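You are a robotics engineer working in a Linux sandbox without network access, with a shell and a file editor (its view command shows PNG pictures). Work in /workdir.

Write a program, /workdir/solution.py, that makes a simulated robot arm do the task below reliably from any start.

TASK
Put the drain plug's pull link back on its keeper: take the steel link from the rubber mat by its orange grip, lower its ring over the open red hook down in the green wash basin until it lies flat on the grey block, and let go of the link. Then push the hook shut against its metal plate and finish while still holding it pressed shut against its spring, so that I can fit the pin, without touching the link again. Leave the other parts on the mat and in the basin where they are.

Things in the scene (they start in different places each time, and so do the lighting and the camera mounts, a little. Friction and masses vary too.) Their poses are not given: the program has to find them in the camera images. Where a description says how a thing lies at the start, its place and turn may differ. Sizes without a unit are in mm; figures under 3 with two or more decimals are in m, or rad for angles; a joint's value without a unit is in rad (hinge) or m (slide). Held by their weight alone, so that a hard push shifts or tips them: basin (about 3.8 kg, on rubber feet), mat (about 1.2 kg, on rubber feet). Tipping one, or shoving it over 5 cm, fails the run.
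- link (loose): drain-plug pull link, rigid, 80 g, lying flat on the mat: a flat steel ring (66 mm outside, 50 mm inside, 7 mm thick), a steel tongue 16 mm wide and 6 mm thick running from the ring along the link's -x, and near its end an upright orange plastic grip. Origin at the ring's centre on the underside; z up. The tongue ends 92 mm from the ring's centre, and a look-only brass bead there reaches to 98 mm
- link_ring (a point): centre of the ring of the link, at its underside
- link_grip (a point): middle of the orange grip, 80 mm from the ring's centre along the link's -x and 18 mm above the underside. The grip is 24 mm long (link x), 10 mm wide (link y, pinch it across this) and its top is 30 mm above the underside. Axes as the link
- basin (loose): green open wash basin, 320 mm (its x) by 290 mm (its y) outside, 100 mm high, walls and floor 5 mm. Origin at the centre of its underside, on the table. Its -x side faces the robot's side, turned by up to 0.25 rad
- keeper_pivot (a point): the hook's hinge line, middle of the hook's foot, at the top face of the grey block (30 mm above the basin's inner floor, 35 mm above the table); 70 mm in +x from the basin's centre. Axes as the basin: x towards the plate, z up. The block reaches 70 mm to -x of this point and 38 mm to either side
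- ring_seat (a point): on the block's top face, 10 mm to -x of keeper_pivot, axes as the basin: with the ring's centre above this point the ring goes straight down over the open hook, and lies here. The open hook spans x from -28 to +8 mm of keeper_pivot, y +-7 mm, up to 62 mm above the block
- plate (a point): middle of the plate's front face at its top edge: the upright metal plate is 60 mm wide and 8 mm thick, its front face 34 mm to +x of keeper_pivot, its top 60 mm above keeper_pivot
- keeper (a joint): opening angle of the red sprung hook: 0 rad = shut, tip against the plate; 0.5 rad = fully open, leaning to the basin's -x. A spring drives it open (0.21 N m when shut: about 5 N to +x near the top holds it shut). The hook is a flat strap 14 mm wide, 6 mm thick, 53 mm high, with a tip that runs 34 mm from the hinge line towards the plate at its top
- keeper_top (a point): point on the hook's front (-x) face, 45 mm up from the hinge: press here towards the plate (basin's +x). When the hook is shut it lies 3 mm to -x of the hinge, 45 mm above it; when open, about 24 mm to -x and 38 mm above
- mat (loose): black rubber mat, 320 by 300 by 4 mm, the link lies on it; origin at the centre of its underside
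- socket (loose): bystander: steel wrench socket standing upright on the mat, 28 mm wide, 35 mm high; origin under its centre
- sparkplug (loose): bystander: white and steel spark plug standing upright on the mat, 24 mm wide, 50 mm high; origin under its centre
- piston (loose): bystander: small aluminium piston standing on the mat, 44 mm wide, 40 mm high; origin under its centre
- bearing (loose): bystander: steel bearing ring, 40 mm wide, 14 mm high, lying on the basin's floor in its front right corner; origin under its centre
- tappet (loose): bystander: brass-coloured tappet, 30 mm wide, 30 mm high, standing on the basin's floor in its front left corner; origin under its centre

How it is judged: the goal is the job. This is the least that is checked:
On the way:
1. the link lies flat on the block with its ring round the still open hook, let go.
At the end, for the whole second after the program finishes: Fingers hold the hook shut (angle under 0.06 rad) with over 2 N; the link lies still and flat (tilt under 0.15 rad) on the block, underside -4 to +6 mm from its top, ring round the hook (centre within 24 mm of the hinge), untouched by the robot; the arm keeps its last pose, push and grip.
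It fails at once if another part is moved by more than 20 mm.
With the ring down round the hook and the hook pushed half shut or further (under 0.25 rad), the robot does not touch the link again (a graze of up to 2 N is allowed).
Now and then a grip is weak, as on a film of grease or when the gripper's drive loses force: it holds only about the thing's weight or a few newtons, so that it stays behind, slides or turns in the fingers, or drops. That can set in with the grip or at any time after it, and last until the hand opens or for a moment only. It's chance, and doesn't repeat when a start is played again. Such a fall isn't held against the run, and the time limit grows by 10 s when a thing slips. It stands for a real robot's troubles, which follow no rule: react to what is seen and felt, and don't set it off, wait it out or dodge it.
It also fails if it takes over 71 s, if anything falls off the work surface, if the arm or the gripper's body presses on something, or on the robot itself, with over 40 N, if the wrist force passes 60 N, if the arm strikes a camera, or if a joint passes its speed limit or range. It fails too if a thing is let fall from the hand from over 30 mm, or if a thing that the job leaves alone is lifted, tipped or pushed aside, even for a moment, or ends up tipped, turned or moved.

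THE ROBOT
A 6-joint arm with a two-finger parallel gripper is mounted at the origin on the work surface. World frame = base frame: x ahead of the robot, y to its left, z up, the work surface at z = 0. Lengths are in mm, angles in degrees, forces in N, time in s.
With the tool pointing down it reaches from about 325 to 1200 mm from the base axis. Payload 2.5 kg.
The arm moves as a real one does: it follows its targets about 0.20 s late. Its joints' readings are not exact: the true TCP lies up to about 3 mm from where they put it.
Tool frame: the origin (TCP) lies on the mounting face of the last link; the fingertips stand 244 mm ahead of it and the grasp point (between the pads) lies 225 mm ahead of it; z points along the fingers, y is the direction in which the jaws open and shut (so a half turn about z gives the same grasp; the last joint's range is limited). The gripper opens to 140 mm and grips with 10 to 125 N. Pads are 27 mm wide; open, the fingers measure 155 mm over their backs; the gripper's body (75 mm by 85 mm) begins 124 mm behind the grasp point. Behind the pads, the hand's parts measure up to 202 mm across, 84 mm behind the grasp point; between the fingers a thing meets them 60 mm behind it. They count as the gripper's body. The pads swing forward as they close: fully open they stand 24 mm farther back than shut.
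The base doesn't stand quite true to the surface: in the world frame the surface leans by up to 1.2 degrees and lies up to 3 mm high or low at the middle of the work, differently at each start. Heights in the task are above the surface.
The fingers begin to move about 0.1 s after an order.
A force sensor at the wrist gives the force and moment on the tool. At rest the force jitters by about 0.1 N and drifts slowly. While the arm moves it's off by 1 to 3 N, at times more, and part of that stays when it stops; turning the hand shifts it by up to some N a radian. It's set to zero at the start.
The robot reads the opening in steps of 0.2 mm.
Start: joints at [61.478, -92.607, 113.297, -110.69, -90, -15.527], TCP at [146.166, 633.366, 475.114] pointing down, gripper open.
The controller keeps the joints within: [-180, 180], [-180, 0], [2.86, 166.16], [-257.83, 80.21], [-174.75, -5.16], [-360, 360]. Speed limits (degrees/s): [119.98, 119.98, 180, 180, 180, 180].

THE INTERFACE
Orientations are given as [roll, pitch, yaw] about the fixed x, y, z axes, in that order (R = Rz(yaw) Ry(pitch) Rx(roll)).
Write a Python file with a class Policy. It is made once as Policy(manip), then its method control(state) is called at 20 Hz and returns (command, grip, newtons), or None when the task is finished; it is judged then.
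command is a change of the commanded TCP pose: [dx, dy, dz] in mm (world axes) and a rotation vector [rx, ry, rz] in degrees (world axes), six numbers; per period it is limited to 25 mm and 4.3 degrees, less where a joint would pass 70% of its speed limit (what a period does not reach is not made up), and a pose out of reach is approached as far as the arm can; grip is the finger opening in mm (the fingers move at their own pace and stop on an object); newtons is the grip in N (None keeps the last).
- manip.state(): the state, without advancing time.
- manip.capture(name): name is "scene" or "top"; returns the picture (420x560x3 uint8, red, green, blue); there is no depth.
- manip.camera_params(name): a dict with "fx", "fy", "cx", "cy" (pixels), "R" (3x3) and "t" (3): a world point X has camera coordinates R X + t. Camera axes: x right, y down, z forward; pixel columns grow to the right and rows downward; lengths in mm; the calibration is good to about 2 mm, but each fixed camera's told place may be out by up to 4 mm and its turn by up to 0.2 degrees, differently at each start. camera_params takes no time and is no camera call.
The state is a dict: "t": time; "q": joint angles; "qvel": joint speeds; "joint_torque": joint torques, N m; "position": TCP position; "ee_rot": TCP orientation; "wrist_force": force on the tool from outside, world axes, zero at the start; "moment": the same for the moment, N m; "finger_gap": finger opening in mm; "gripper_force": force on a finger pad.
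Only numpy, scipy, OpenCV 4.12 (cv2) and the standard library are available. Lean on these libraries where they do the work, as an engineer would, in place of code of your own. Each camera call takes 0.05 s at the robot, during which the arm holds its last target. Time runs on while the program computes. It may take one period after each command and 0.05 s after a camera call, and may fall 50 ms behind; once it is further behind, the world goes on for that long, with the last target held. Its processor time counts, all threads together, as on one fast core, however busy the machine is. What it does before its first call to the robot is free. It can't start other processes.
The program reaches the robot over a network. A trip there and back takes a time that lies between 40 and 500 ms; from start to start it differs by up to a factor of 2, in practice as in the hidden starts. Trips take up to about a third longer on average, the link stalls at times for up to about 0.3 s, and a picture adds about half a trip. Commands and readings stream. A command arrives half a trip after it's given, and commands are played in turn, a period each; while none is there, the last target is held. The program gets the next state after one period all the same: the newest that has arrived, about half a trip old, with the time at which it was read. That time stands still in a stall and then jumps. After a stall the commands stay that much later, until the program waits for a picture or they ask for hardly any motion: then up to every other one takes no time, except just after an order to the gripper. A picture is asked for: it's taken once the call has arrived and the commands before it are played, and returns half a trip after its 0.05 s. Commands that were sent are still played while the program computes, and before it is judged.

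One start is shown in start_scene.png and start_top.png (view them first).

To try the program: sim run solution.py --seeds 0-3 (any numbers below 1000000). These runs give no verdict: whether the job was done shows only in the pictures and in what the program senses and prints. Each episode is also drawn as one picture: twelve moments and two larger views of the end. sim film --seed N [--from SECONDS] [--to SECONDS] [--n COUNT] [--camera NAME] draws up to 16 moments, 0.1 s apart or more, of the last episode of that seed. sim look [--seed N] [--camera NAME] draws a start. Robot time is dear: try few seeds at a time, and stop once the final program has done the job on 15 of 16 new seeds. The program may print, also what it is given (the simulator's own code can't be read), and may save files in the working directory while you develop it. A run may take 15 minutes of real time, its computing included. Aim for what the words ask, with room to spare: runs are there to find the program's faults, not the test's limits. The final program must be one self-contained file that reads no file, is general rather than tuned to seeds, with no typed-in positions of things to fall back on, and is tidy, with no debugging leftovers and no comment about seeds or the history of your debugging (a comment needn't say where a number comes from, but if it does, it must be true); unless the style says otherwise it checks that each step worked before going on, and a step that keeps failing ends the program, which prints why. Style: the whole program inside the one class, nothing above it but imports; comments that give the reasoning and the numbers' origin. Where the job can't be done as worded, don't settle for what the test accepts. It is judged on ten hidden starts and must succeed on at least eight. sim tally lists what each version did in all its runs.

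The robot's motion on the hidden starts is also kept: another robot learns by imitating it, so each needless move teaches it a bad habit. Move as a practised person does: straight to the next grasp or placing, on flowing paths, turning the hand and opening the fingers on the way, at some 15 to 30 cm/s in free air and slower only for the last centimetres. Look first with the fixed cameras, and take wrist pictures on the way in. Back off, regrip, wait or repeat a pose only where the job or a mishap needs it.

View /workdir/start_scene.png

View /workdir/start_top.png

```bash
cd /workdir; ls -la; sim --help; sim run --help; sim look --help; sim film --help; nproc; python3 -c "import cv2,scipy,numpy;print(cv2.__version__,scipy.__version__,numpy.__version__)"
```

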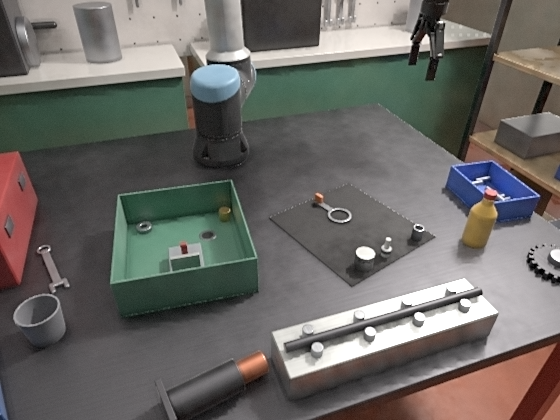

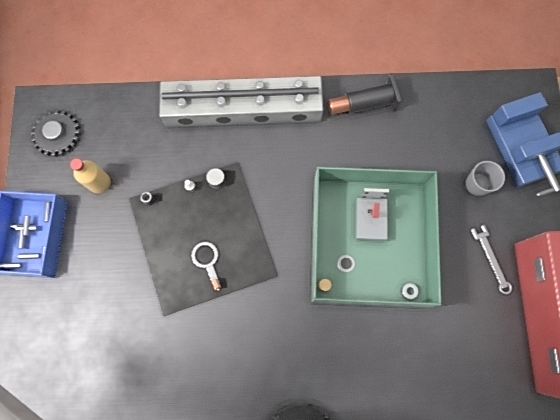

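```text
total 632
drwxr-xr-x  3 agent agent   4096 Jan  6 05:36 .
drwxr-xr-x 23 root  root    4096 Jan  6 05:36 ..
drwxr-xr-x  2 agent agent   4096 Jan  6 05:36 pics
-rw-r--r--  1 agent agent 327888 Jan  1  1970 start_scene.png
-rw-r--r--  1 agent agent 299022 Jan  1  1970 start_top.png
usage: sim [-h] {run,look,film,tally} ...

positional arguments:
  {run,look,film,tally}

options:
  -h, --help            show this help message and exit
usage: sim run [-h] [--seeds SEEDS] [--film] program

positional arguments:
  program

options:
  -h, --help     show this help message and exit
  --seeds SEEDS
  --film
usage: sim look [-h] [--seed SEED] [--camera CAMERA]

options:
  -h, --help       show this help message and exit
  --seed SEED
  --camera CAMERA
usage: sim film [-h] [--seed SEED] [--from START] [--to STOP] [--n N]
                [--camera CAMERA]

options:
  -h, --help       show this help message and exit
  --seed SEED
  --from START
  --to STOP
  --n N
  --camera CAMERA
4
4.12.0 1.16.1 2.3.5
```

```bash
cd /workdir; mkdir -p dev; cat > dev/grab.py <<'E'
import numpy as np, pickle, time, os, glob
class Policy:
    def __init__(s, m):
        s.m=m
        d={'state':m.state()}
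        for n in ('scene','top'):
            d[n]=m.capture(n); d[n+'_p']=m.camera_params(n); print(m.state()['t'])
        d['top2']=m.capture('top')
        d['scene2']=m.capture('scene')
        print(d['state'],d['scene_p'],d['top_p'])
        k=len(glob.glob('/workdir/dev/g*.pkl'))
        pickle.dump(d,open('/workdir/dev/g%d_%d.pkl'%(k,os.getpid()),'wb'))
    def control(s,st): return None
E
sim run dev/grab.py --seeds 0-1; ls dev pics; sim look --seed 2; sim look --seed 3 --camera top; ls pics; sim tally
```

```text
seed 0: ran (2.79 s)
  peaks (forces smoothed over 0.04 s; joint_speed as a share of its limit): {'wrist_N': 0.06, 'joint_speed': 0.0}
  printed:
    0.25
    0.6083
    {'t': 0.0, 'q': array([  61.47823179,  -92.60723849,  113.29694063, -110.68966766,
            -90.00020506,  -15.5275331 ]), 'qvel': array([ 0.04391758, -0.02145428, -0.10912152, -0.04684958, -0.0785994 ,
           -0.01729545]), 'joint_torque': array([ 9.04041988e-02, -4.08048319e+01, -4.44752658e+01, -4.24498937e+00,
           -1.49802500e-02,  4.02125190e-03]), 'position': array([146.16652631, 633.36418787, 475.11123807]), 'ee_rot': array([1.79999812e+02, 8.81222585e-05, 7.70057649e+01]), 'wrist_force': array([0., 0., 0.]), 'moment': array([-3.64793986e-05, -5.13276792e-04,  3.10486469e-04]), 'gripper_force': 0.0, 'finger_gap': 140.08200000000002} {'fx': 419.4403024410746, 'fy': 419.4403024410746, 'cx': 276.71011121606, 'cy': 213.00595692474172, 'R': array([[ 0.35103494,  0.93625936,  0.01388823],
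           [ 0.58843992, -0.20903989, -0.78105108],
           [-0.72836319,  0.2823486 , -0.62431268]]), 't': array([-205.79786933, -239.44281568, 1415.69829952])} {'fx': 485.93037867555796, 'fy': 485.93037867555796, 'cx': 281.2656292317421, 'cy': 216.49018277433748, 'R': array([[-0.02283807, -0.99965186, -0.01321294],
           [-0.97443183,  0.0252129 , -0.22326425],
           [ 0.22351966,  0.00777619, -0.9746684 ]]), 't': array([  21.5785022 ,  536.63899651, 1107.10085852])}
seed 1: ran (2.66 s)
  peaks (forces smoothed over 0.04 s; joint_speed as a share of its limit): {'wrist_N': 0.03, 'joint_speed': 0.0}
  printed:
    0.25
    0.55
    {'t': 0.0, 'q': array([  61.47839604,  -92.60707587,  113.29670358, -110.68982875,
            -90.00015574,  -15.52707375]), 'qvel': array([-0.00423538,  0.02841075, -0.10786409, -0.01206347,  0.19107556,
            0.08271648]), 'joint_torque': array([-8.73570711e-01, -3.93418700e+01, -4.47964895e+01, -4.28712008e+00,
           -2.42567672e-02,  9.34367185e-03]), 'position': array([146.16580625, 633.36683295, 475.11250441]), 'ee_rot': array([ 1.79999796e+02, -1.52005405e-04,  7.70054698e+01]), 'wrist_force': array([0., 0., 0.]), 'moment': array([0.00594917, 0.00396588, 0.00224171]), 'gripper_force': 0.0, 'finger_gap': 140.08200000000002} {'fx': 419.4403024410746, 'fy': 419.4403024410746, 'cx': 276.71011121606, 'cy': 213.00595692474172, 'R': array([[ 0.38184096,  0.92422624, -0.00182773],
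           [ 0.54306114, -0.22596319, -0.80871827],
           [-0.74785164,  0.30780919, -0.58819335]]), 't': array([-226.74141528, -215.89059667, 1408.65155163])} {'fx': 485.93037867555796, 'fy': 485.93037867555796, 'cx': 281.2656292317421, 'cy': 216.49018277433748, 'R': array([[-0.03917989, -0.99921629, -0.00563398],
           [-0.97602544,  0.03947744, -0.21404645],
           [ 0.21410111, -0.00288741, -0.97680724]]), 't': array([  41.46191861,  534.20209315, 1135.71322432])}
2 run
dev:
g0_864.pkl
g1_861.pkl
grab.py

pics:
picture: /workdir/pics/look_1.png
picture: /workdir/pics/look_2.png
look_1.png
look_2.png
version 1, dev/grab.py: 2 runs, on seeds 0-1; peak wrist force 0 N, highest fall 0 mm, largest shift of a thing to be left alone 0 mm
The program as it stands hasn't run.
```

View /workdir/pics/look_1.png

View /workdir/pics/look_2.png

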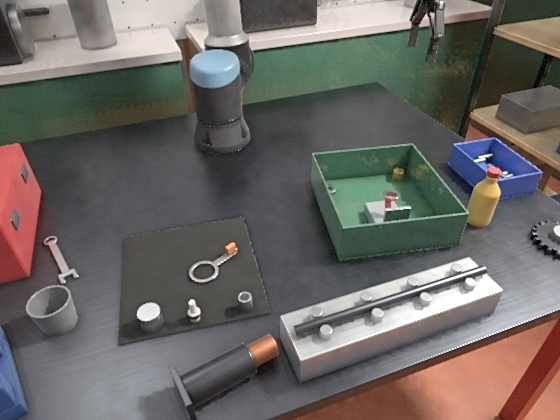

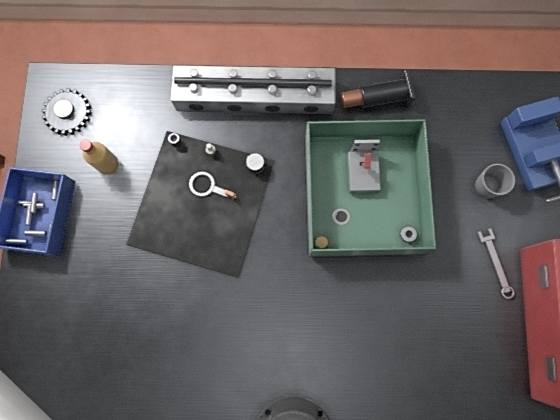

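```bash
cd /workdir; mkdir -p dev/look; for s in $(seq 0 23); do for c in top scene; do p=$(sim look --seed $s --camera $c | awk '{print $2}'); mv $p dev/look/${c}_$s.png; done; done
python3 - <<'E'
import cv2,numpy as np
for c in ('top','scene'):
    ims=[cv2.imread(f'dev/look/{c}_{s}.png') for s in range(12)]
    cv2.imwrite(f'dev/m_{c}.png',np.vstack([np.hstack(ims[i*3:i*3+3]) for i in range(4)]))
a=cv2.imread('start_top.png');b=cv2.imread('start_scene.png')
f=lambda x:cv2.resize(x,None,fx=5,fy=5,interpolation=cv2.INTER_CUBIC)
cv2.imwrite('dev/z.png',np.vstack([np.hstack([f(a[160:310,300:450]),f(a[160:310,130:280])]),np.hstack([f(b[170:320,110:260]),f(b[150:300,280:430])])]))
E
```

View /workdir/dev/z.png

View /workdir/dev/m_top.png

View /workdir/dev/m_scene.png

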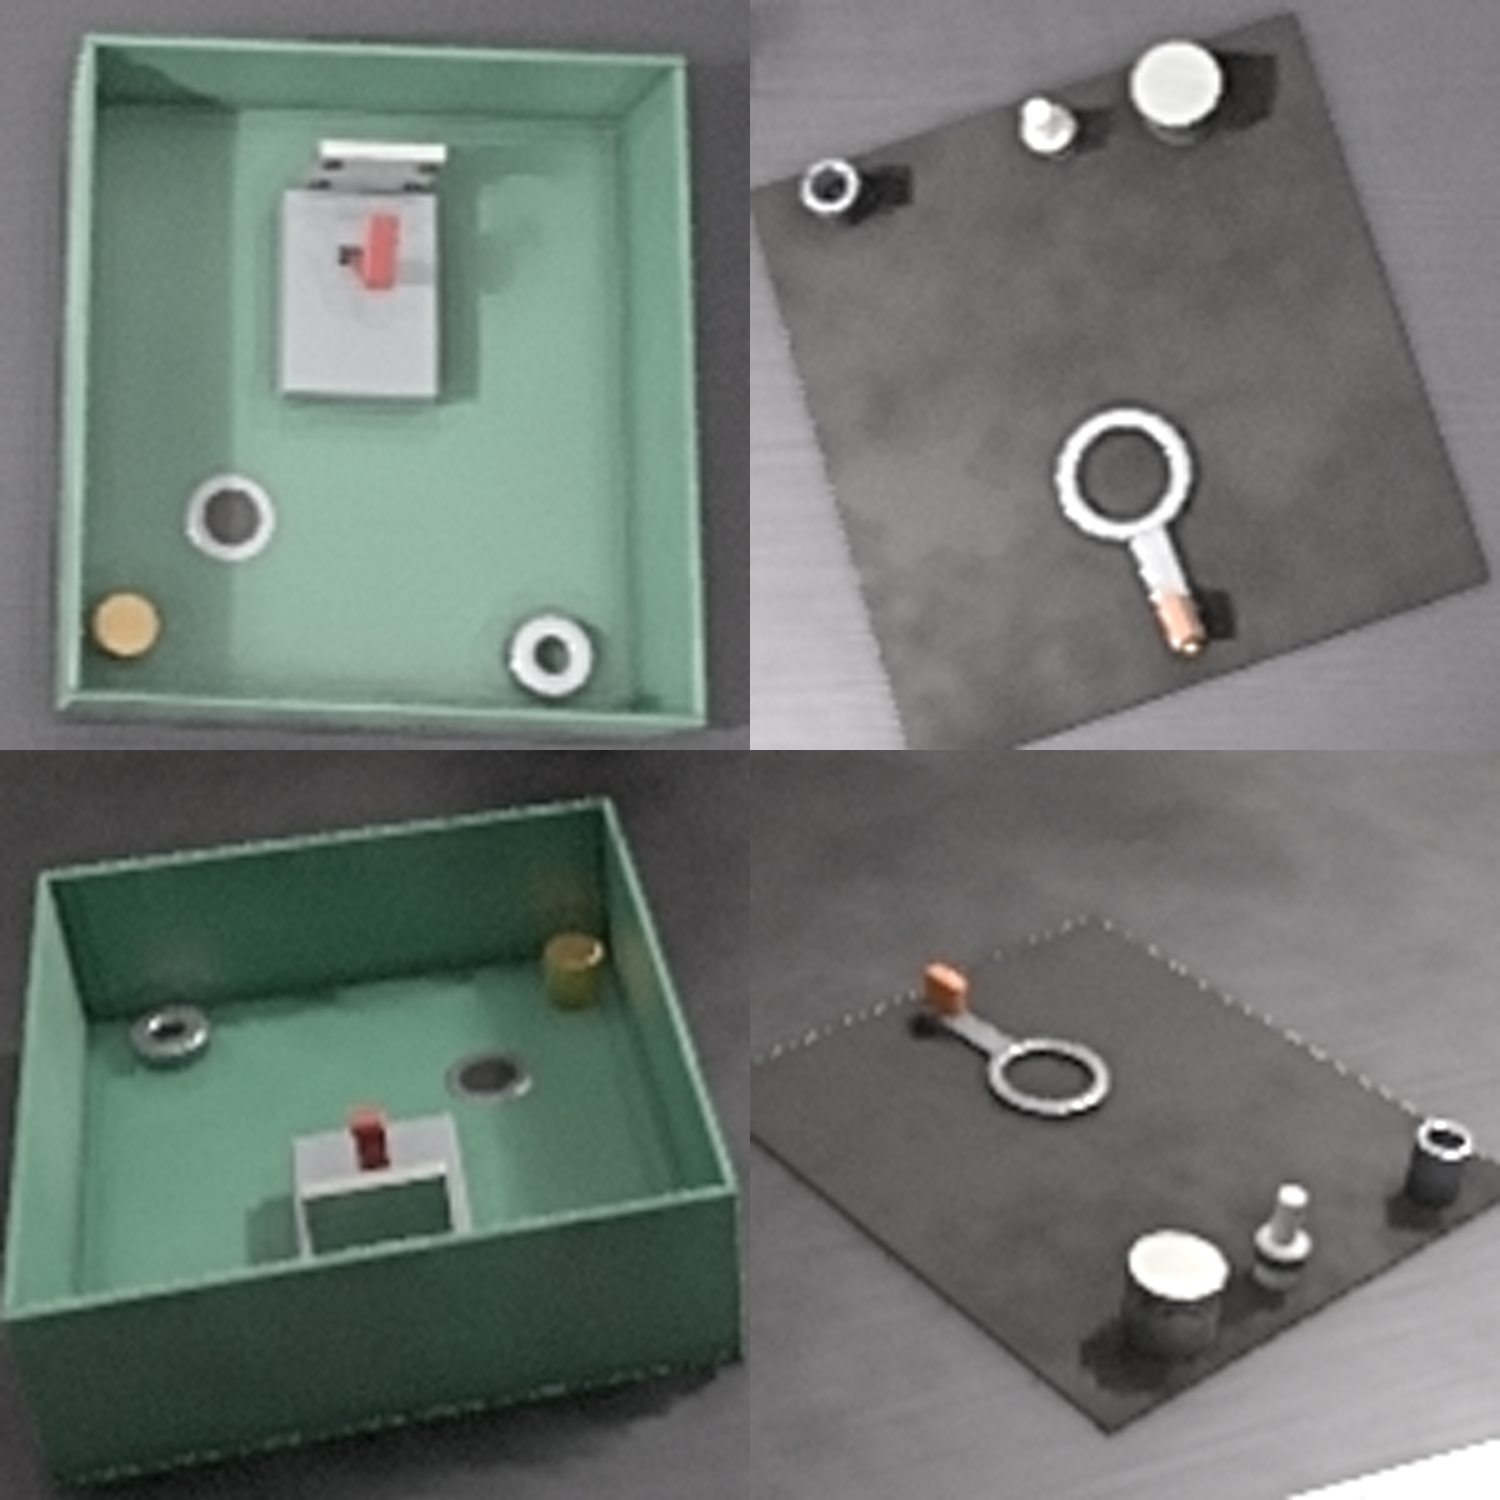

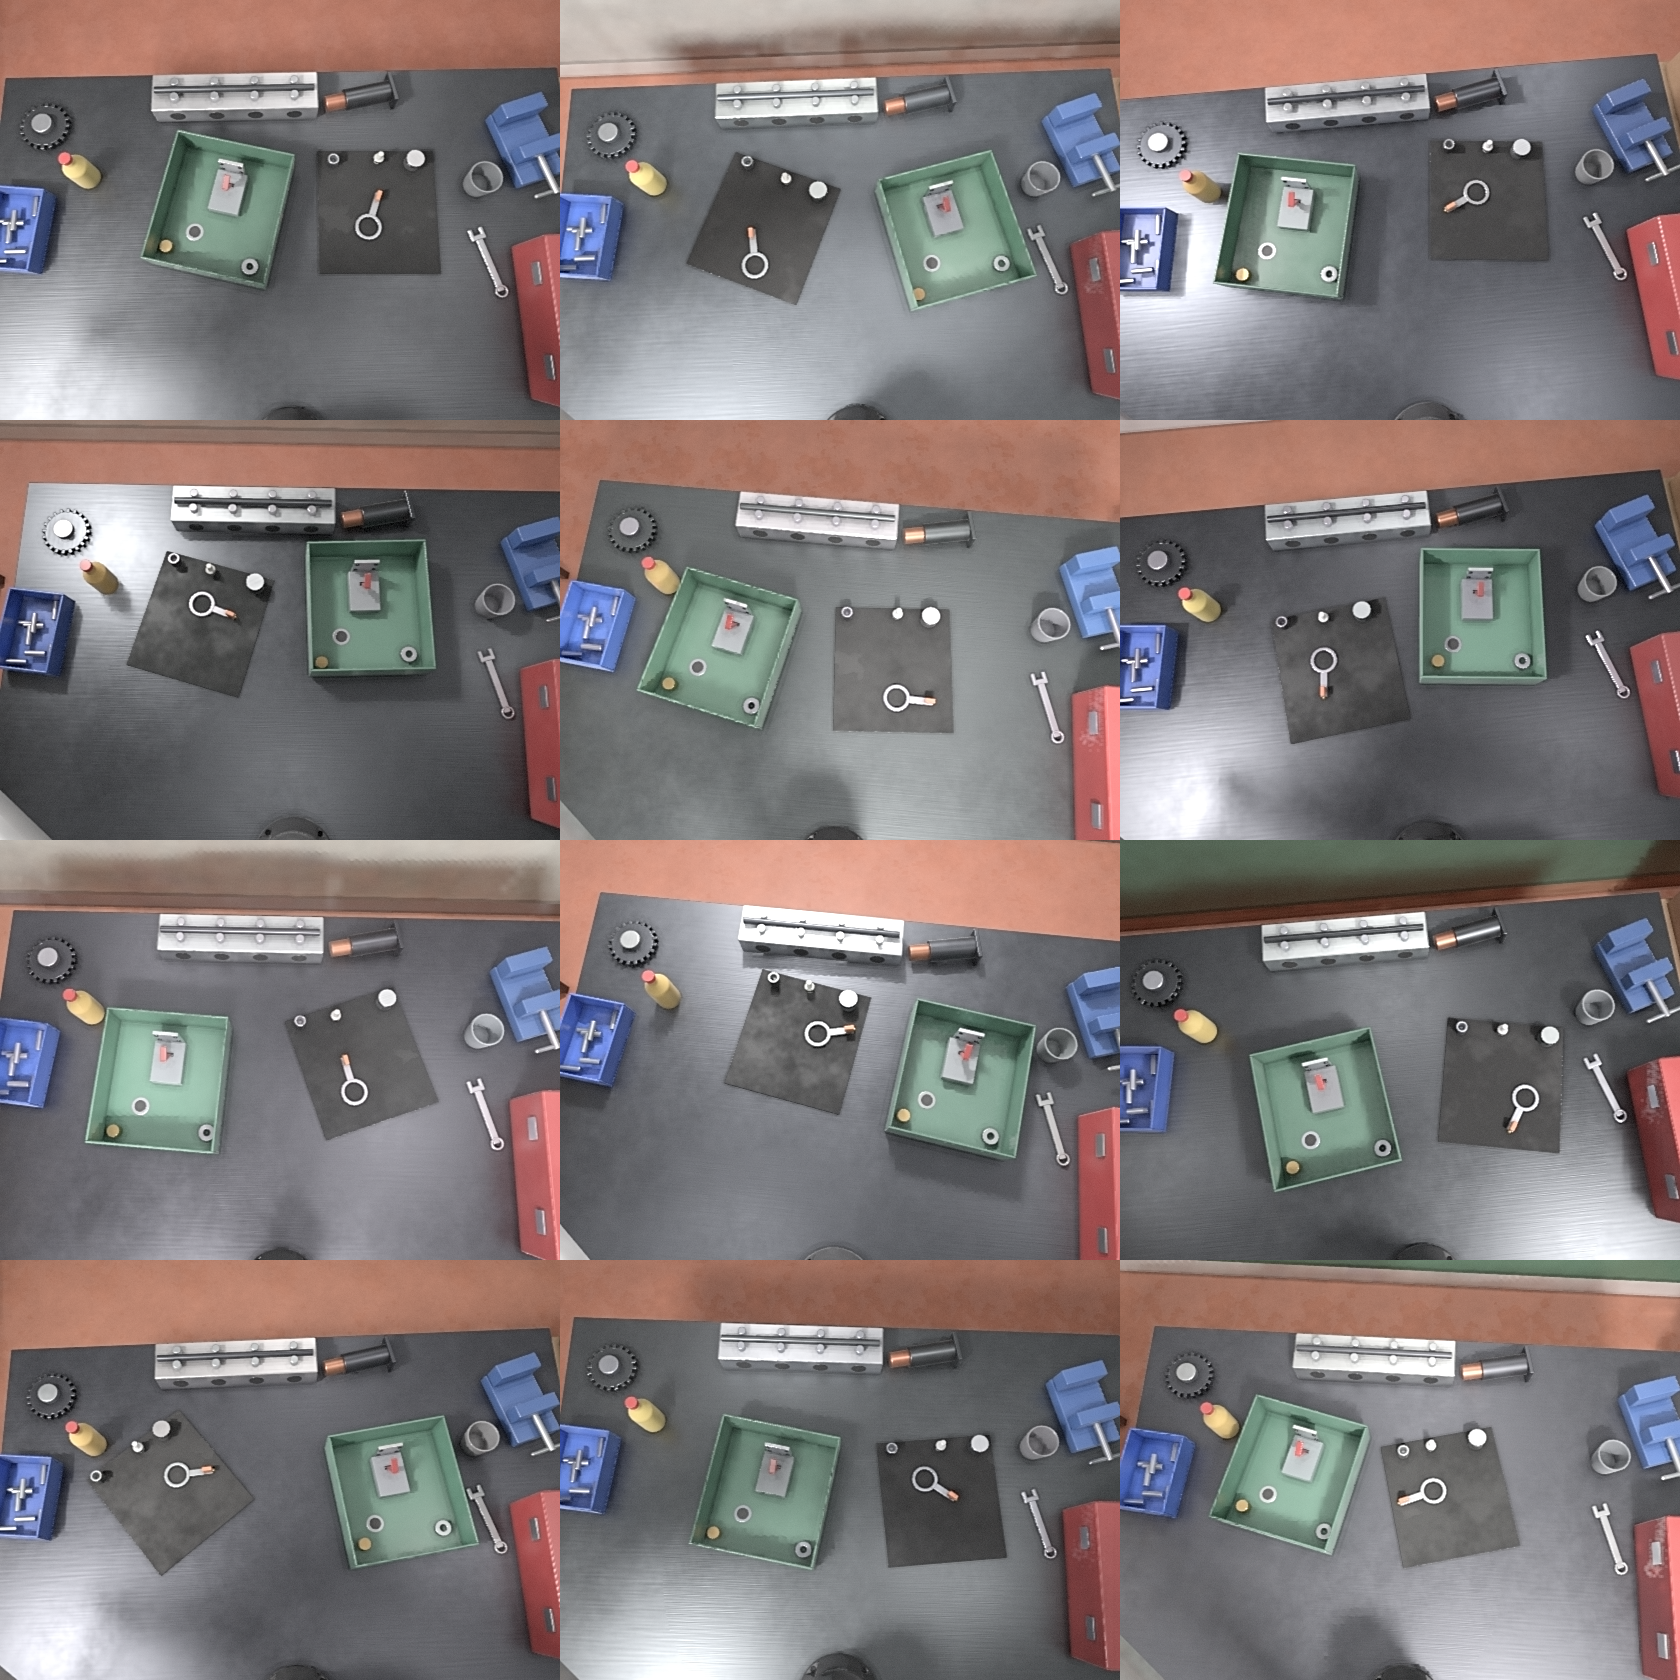

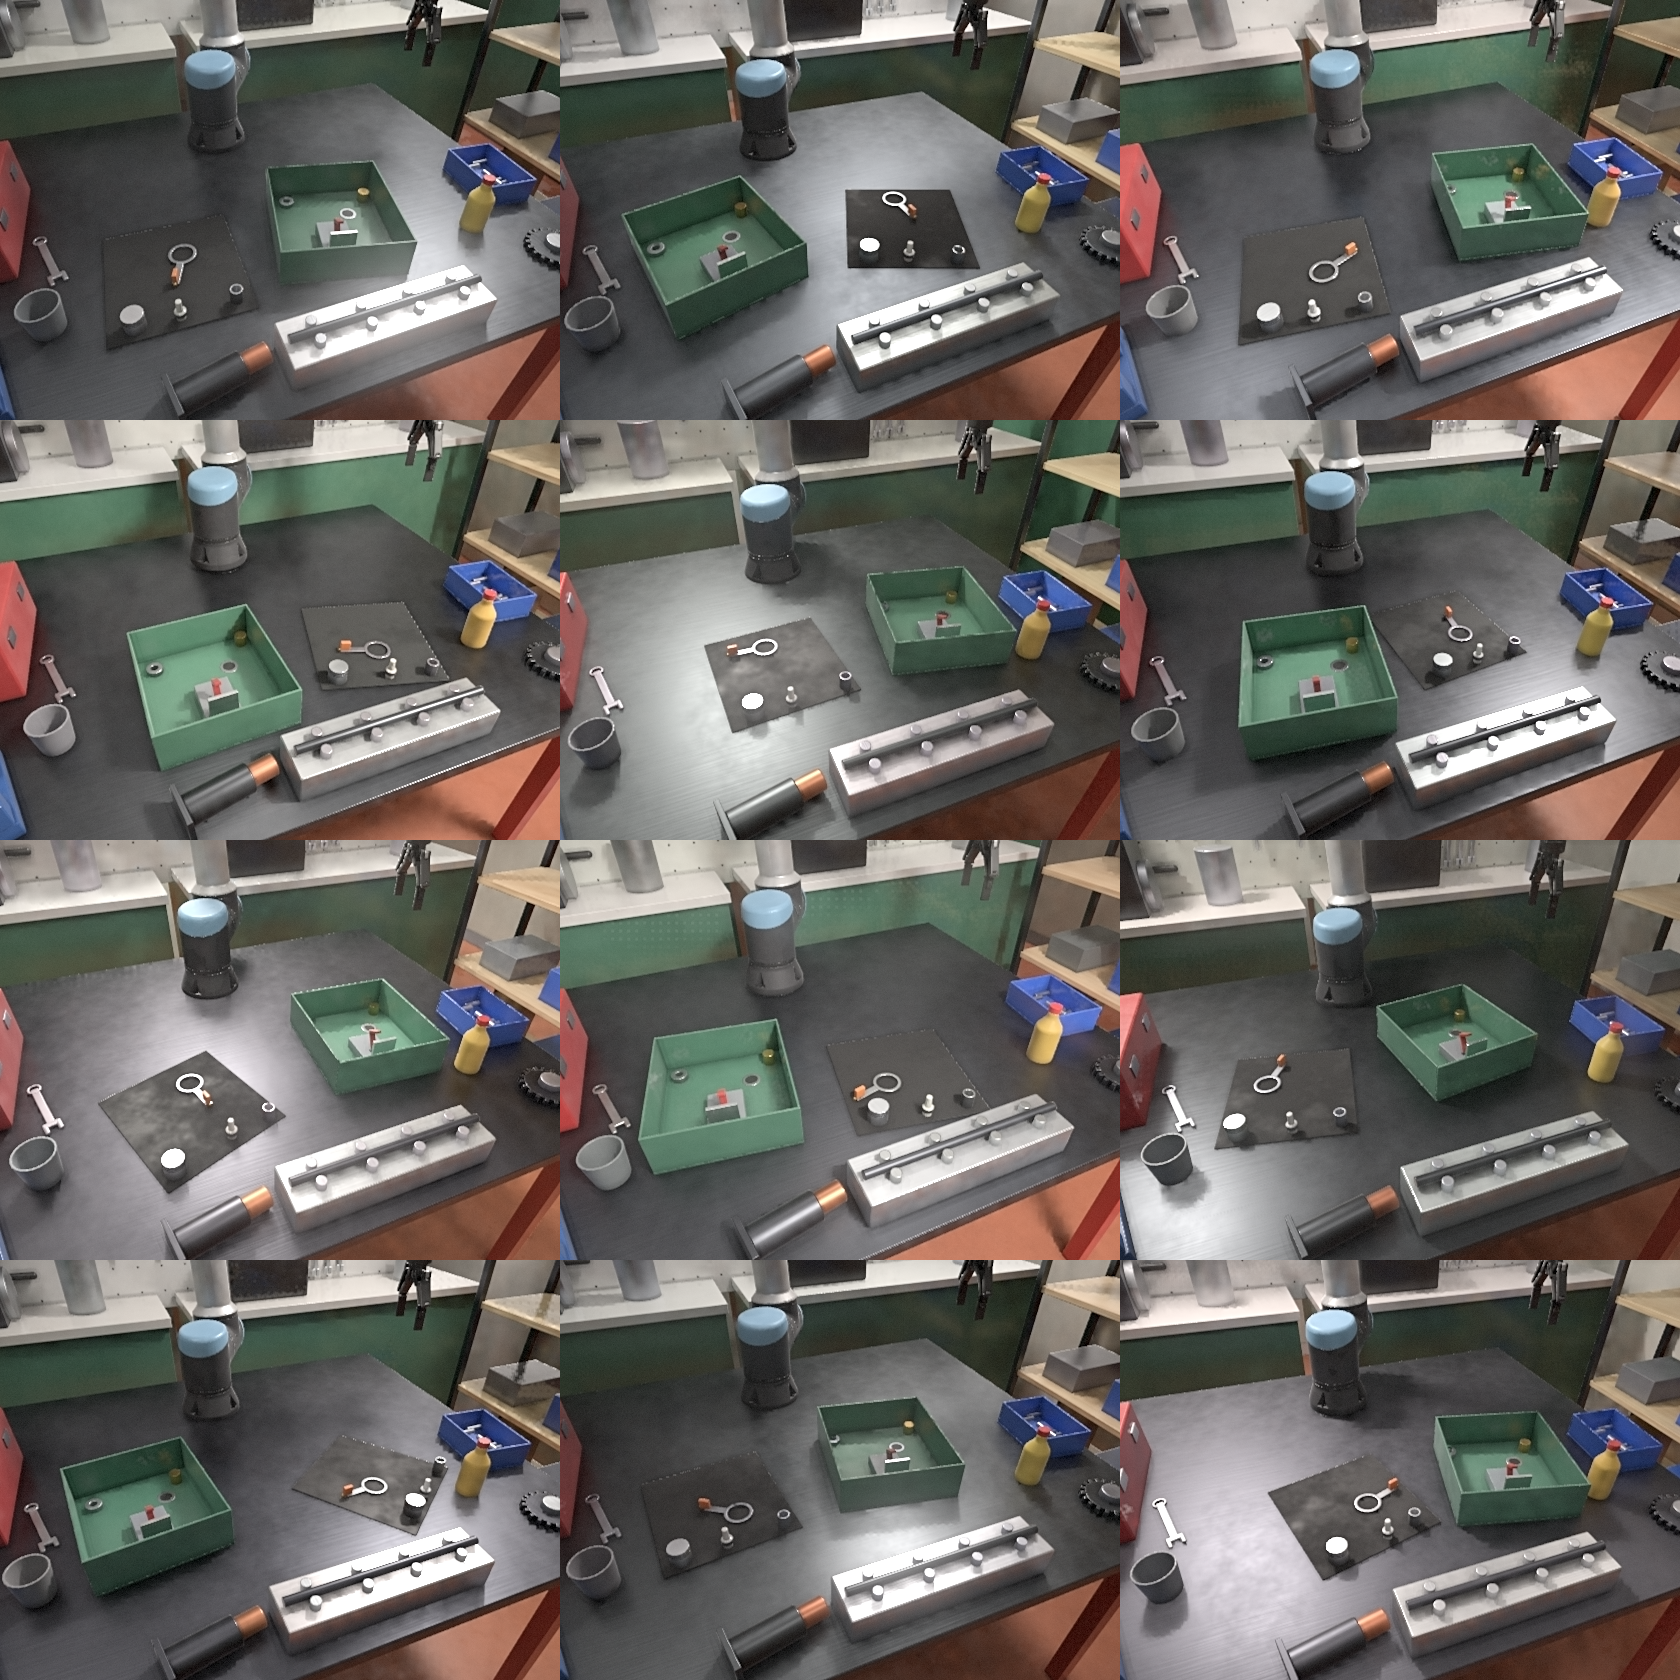

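```bash
cd /workdir; cat > dev/grab.py <<'E'
import numpy as np, pickle, os
class Policy:
    def __init__(s, m):
        d={}
        for n in ('scene','top'):
            d[n]=m.capture(n); d[n+'_p']=m.camera_params(n)
        pickle.dump(d,open('/workdir/dev/g_%d.pkl'%(abs(d['top_p']['t'][0])*1e4),'wb'))
    def control(s,st): return None
E
sim run dev/grab.py --seeds 2-9 | grep seed; python3 - <<'E'
import pickle,glob,cv2,numpy as np,os
for f in glob.glob('dev/g*.pkl'):
    d=pickle.load(open(f,'rb'))
    e=[np.abs(cv2.imread(f'dev/look/top_{s}.png')[...,::-1].astype(int)-d['top']).mean() for s in range(12)]
    s=int(np.argmin(e)); print(s,min(e),[(-d[n]['R'].T@d[n]['t']).round() for n in('top_p','scene_p')])
    if 'top2' in d: print((d['top'].astype(float)-d['top2']).std())
    os.rename(f,f'dev/s{s}.pkl')
E
```

```text
seed 2: ran (2.09 s)
seed 3: ran (1.93 s)
seed 4: ran (2.29 s)
seed 5: ran (2.17 s)
seed 6: ran (2.34 s)
seed 7: ran (2.33 s)
seed 8: ran (2.37 s)
seed 9: ran (2.01 s)
6 1.9186224489795918 [array([ 315.,    4., 1216.]), array([1255., -261.,  685.])]
2 1.924170918367347 [array([ 265.,   23., 1223.]), array([1261., -253.,  685.])]
4 1.8325382653061224 [array([ 276.,   15., 1228.]), array([1267., -233.,  683.])]
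1 1.7994331065759637 [array([ 280.,   24., 1224.]), array([1257., -273.,  654.])]
2.367304111310142
8 2.240637755102041 [array([ 298.,   34., 1216.]), array([1279., -251.,  658.])]
0 2.0425 [array([ 2.760e+02, -1.000e+00,  1.199e+03]), array([1244., -257.,  700.])]
2.6767504424015414
7 1.864451530612245 [array([ 248.,   -5., 1201.]), array([1231., -277.,  667.])]
9 2.0123540249433107 [array([ 285.,   30., 1225.]), array([1262., -239.,  665.])]
3 2.266047335600907 [array([ 259.,   17., 1216.]), array([1249., -265.,  700.])]
5 2.140437925170068 [array([ 271.,   13., 1209.]), array([1250., -275.,  682.])]
```

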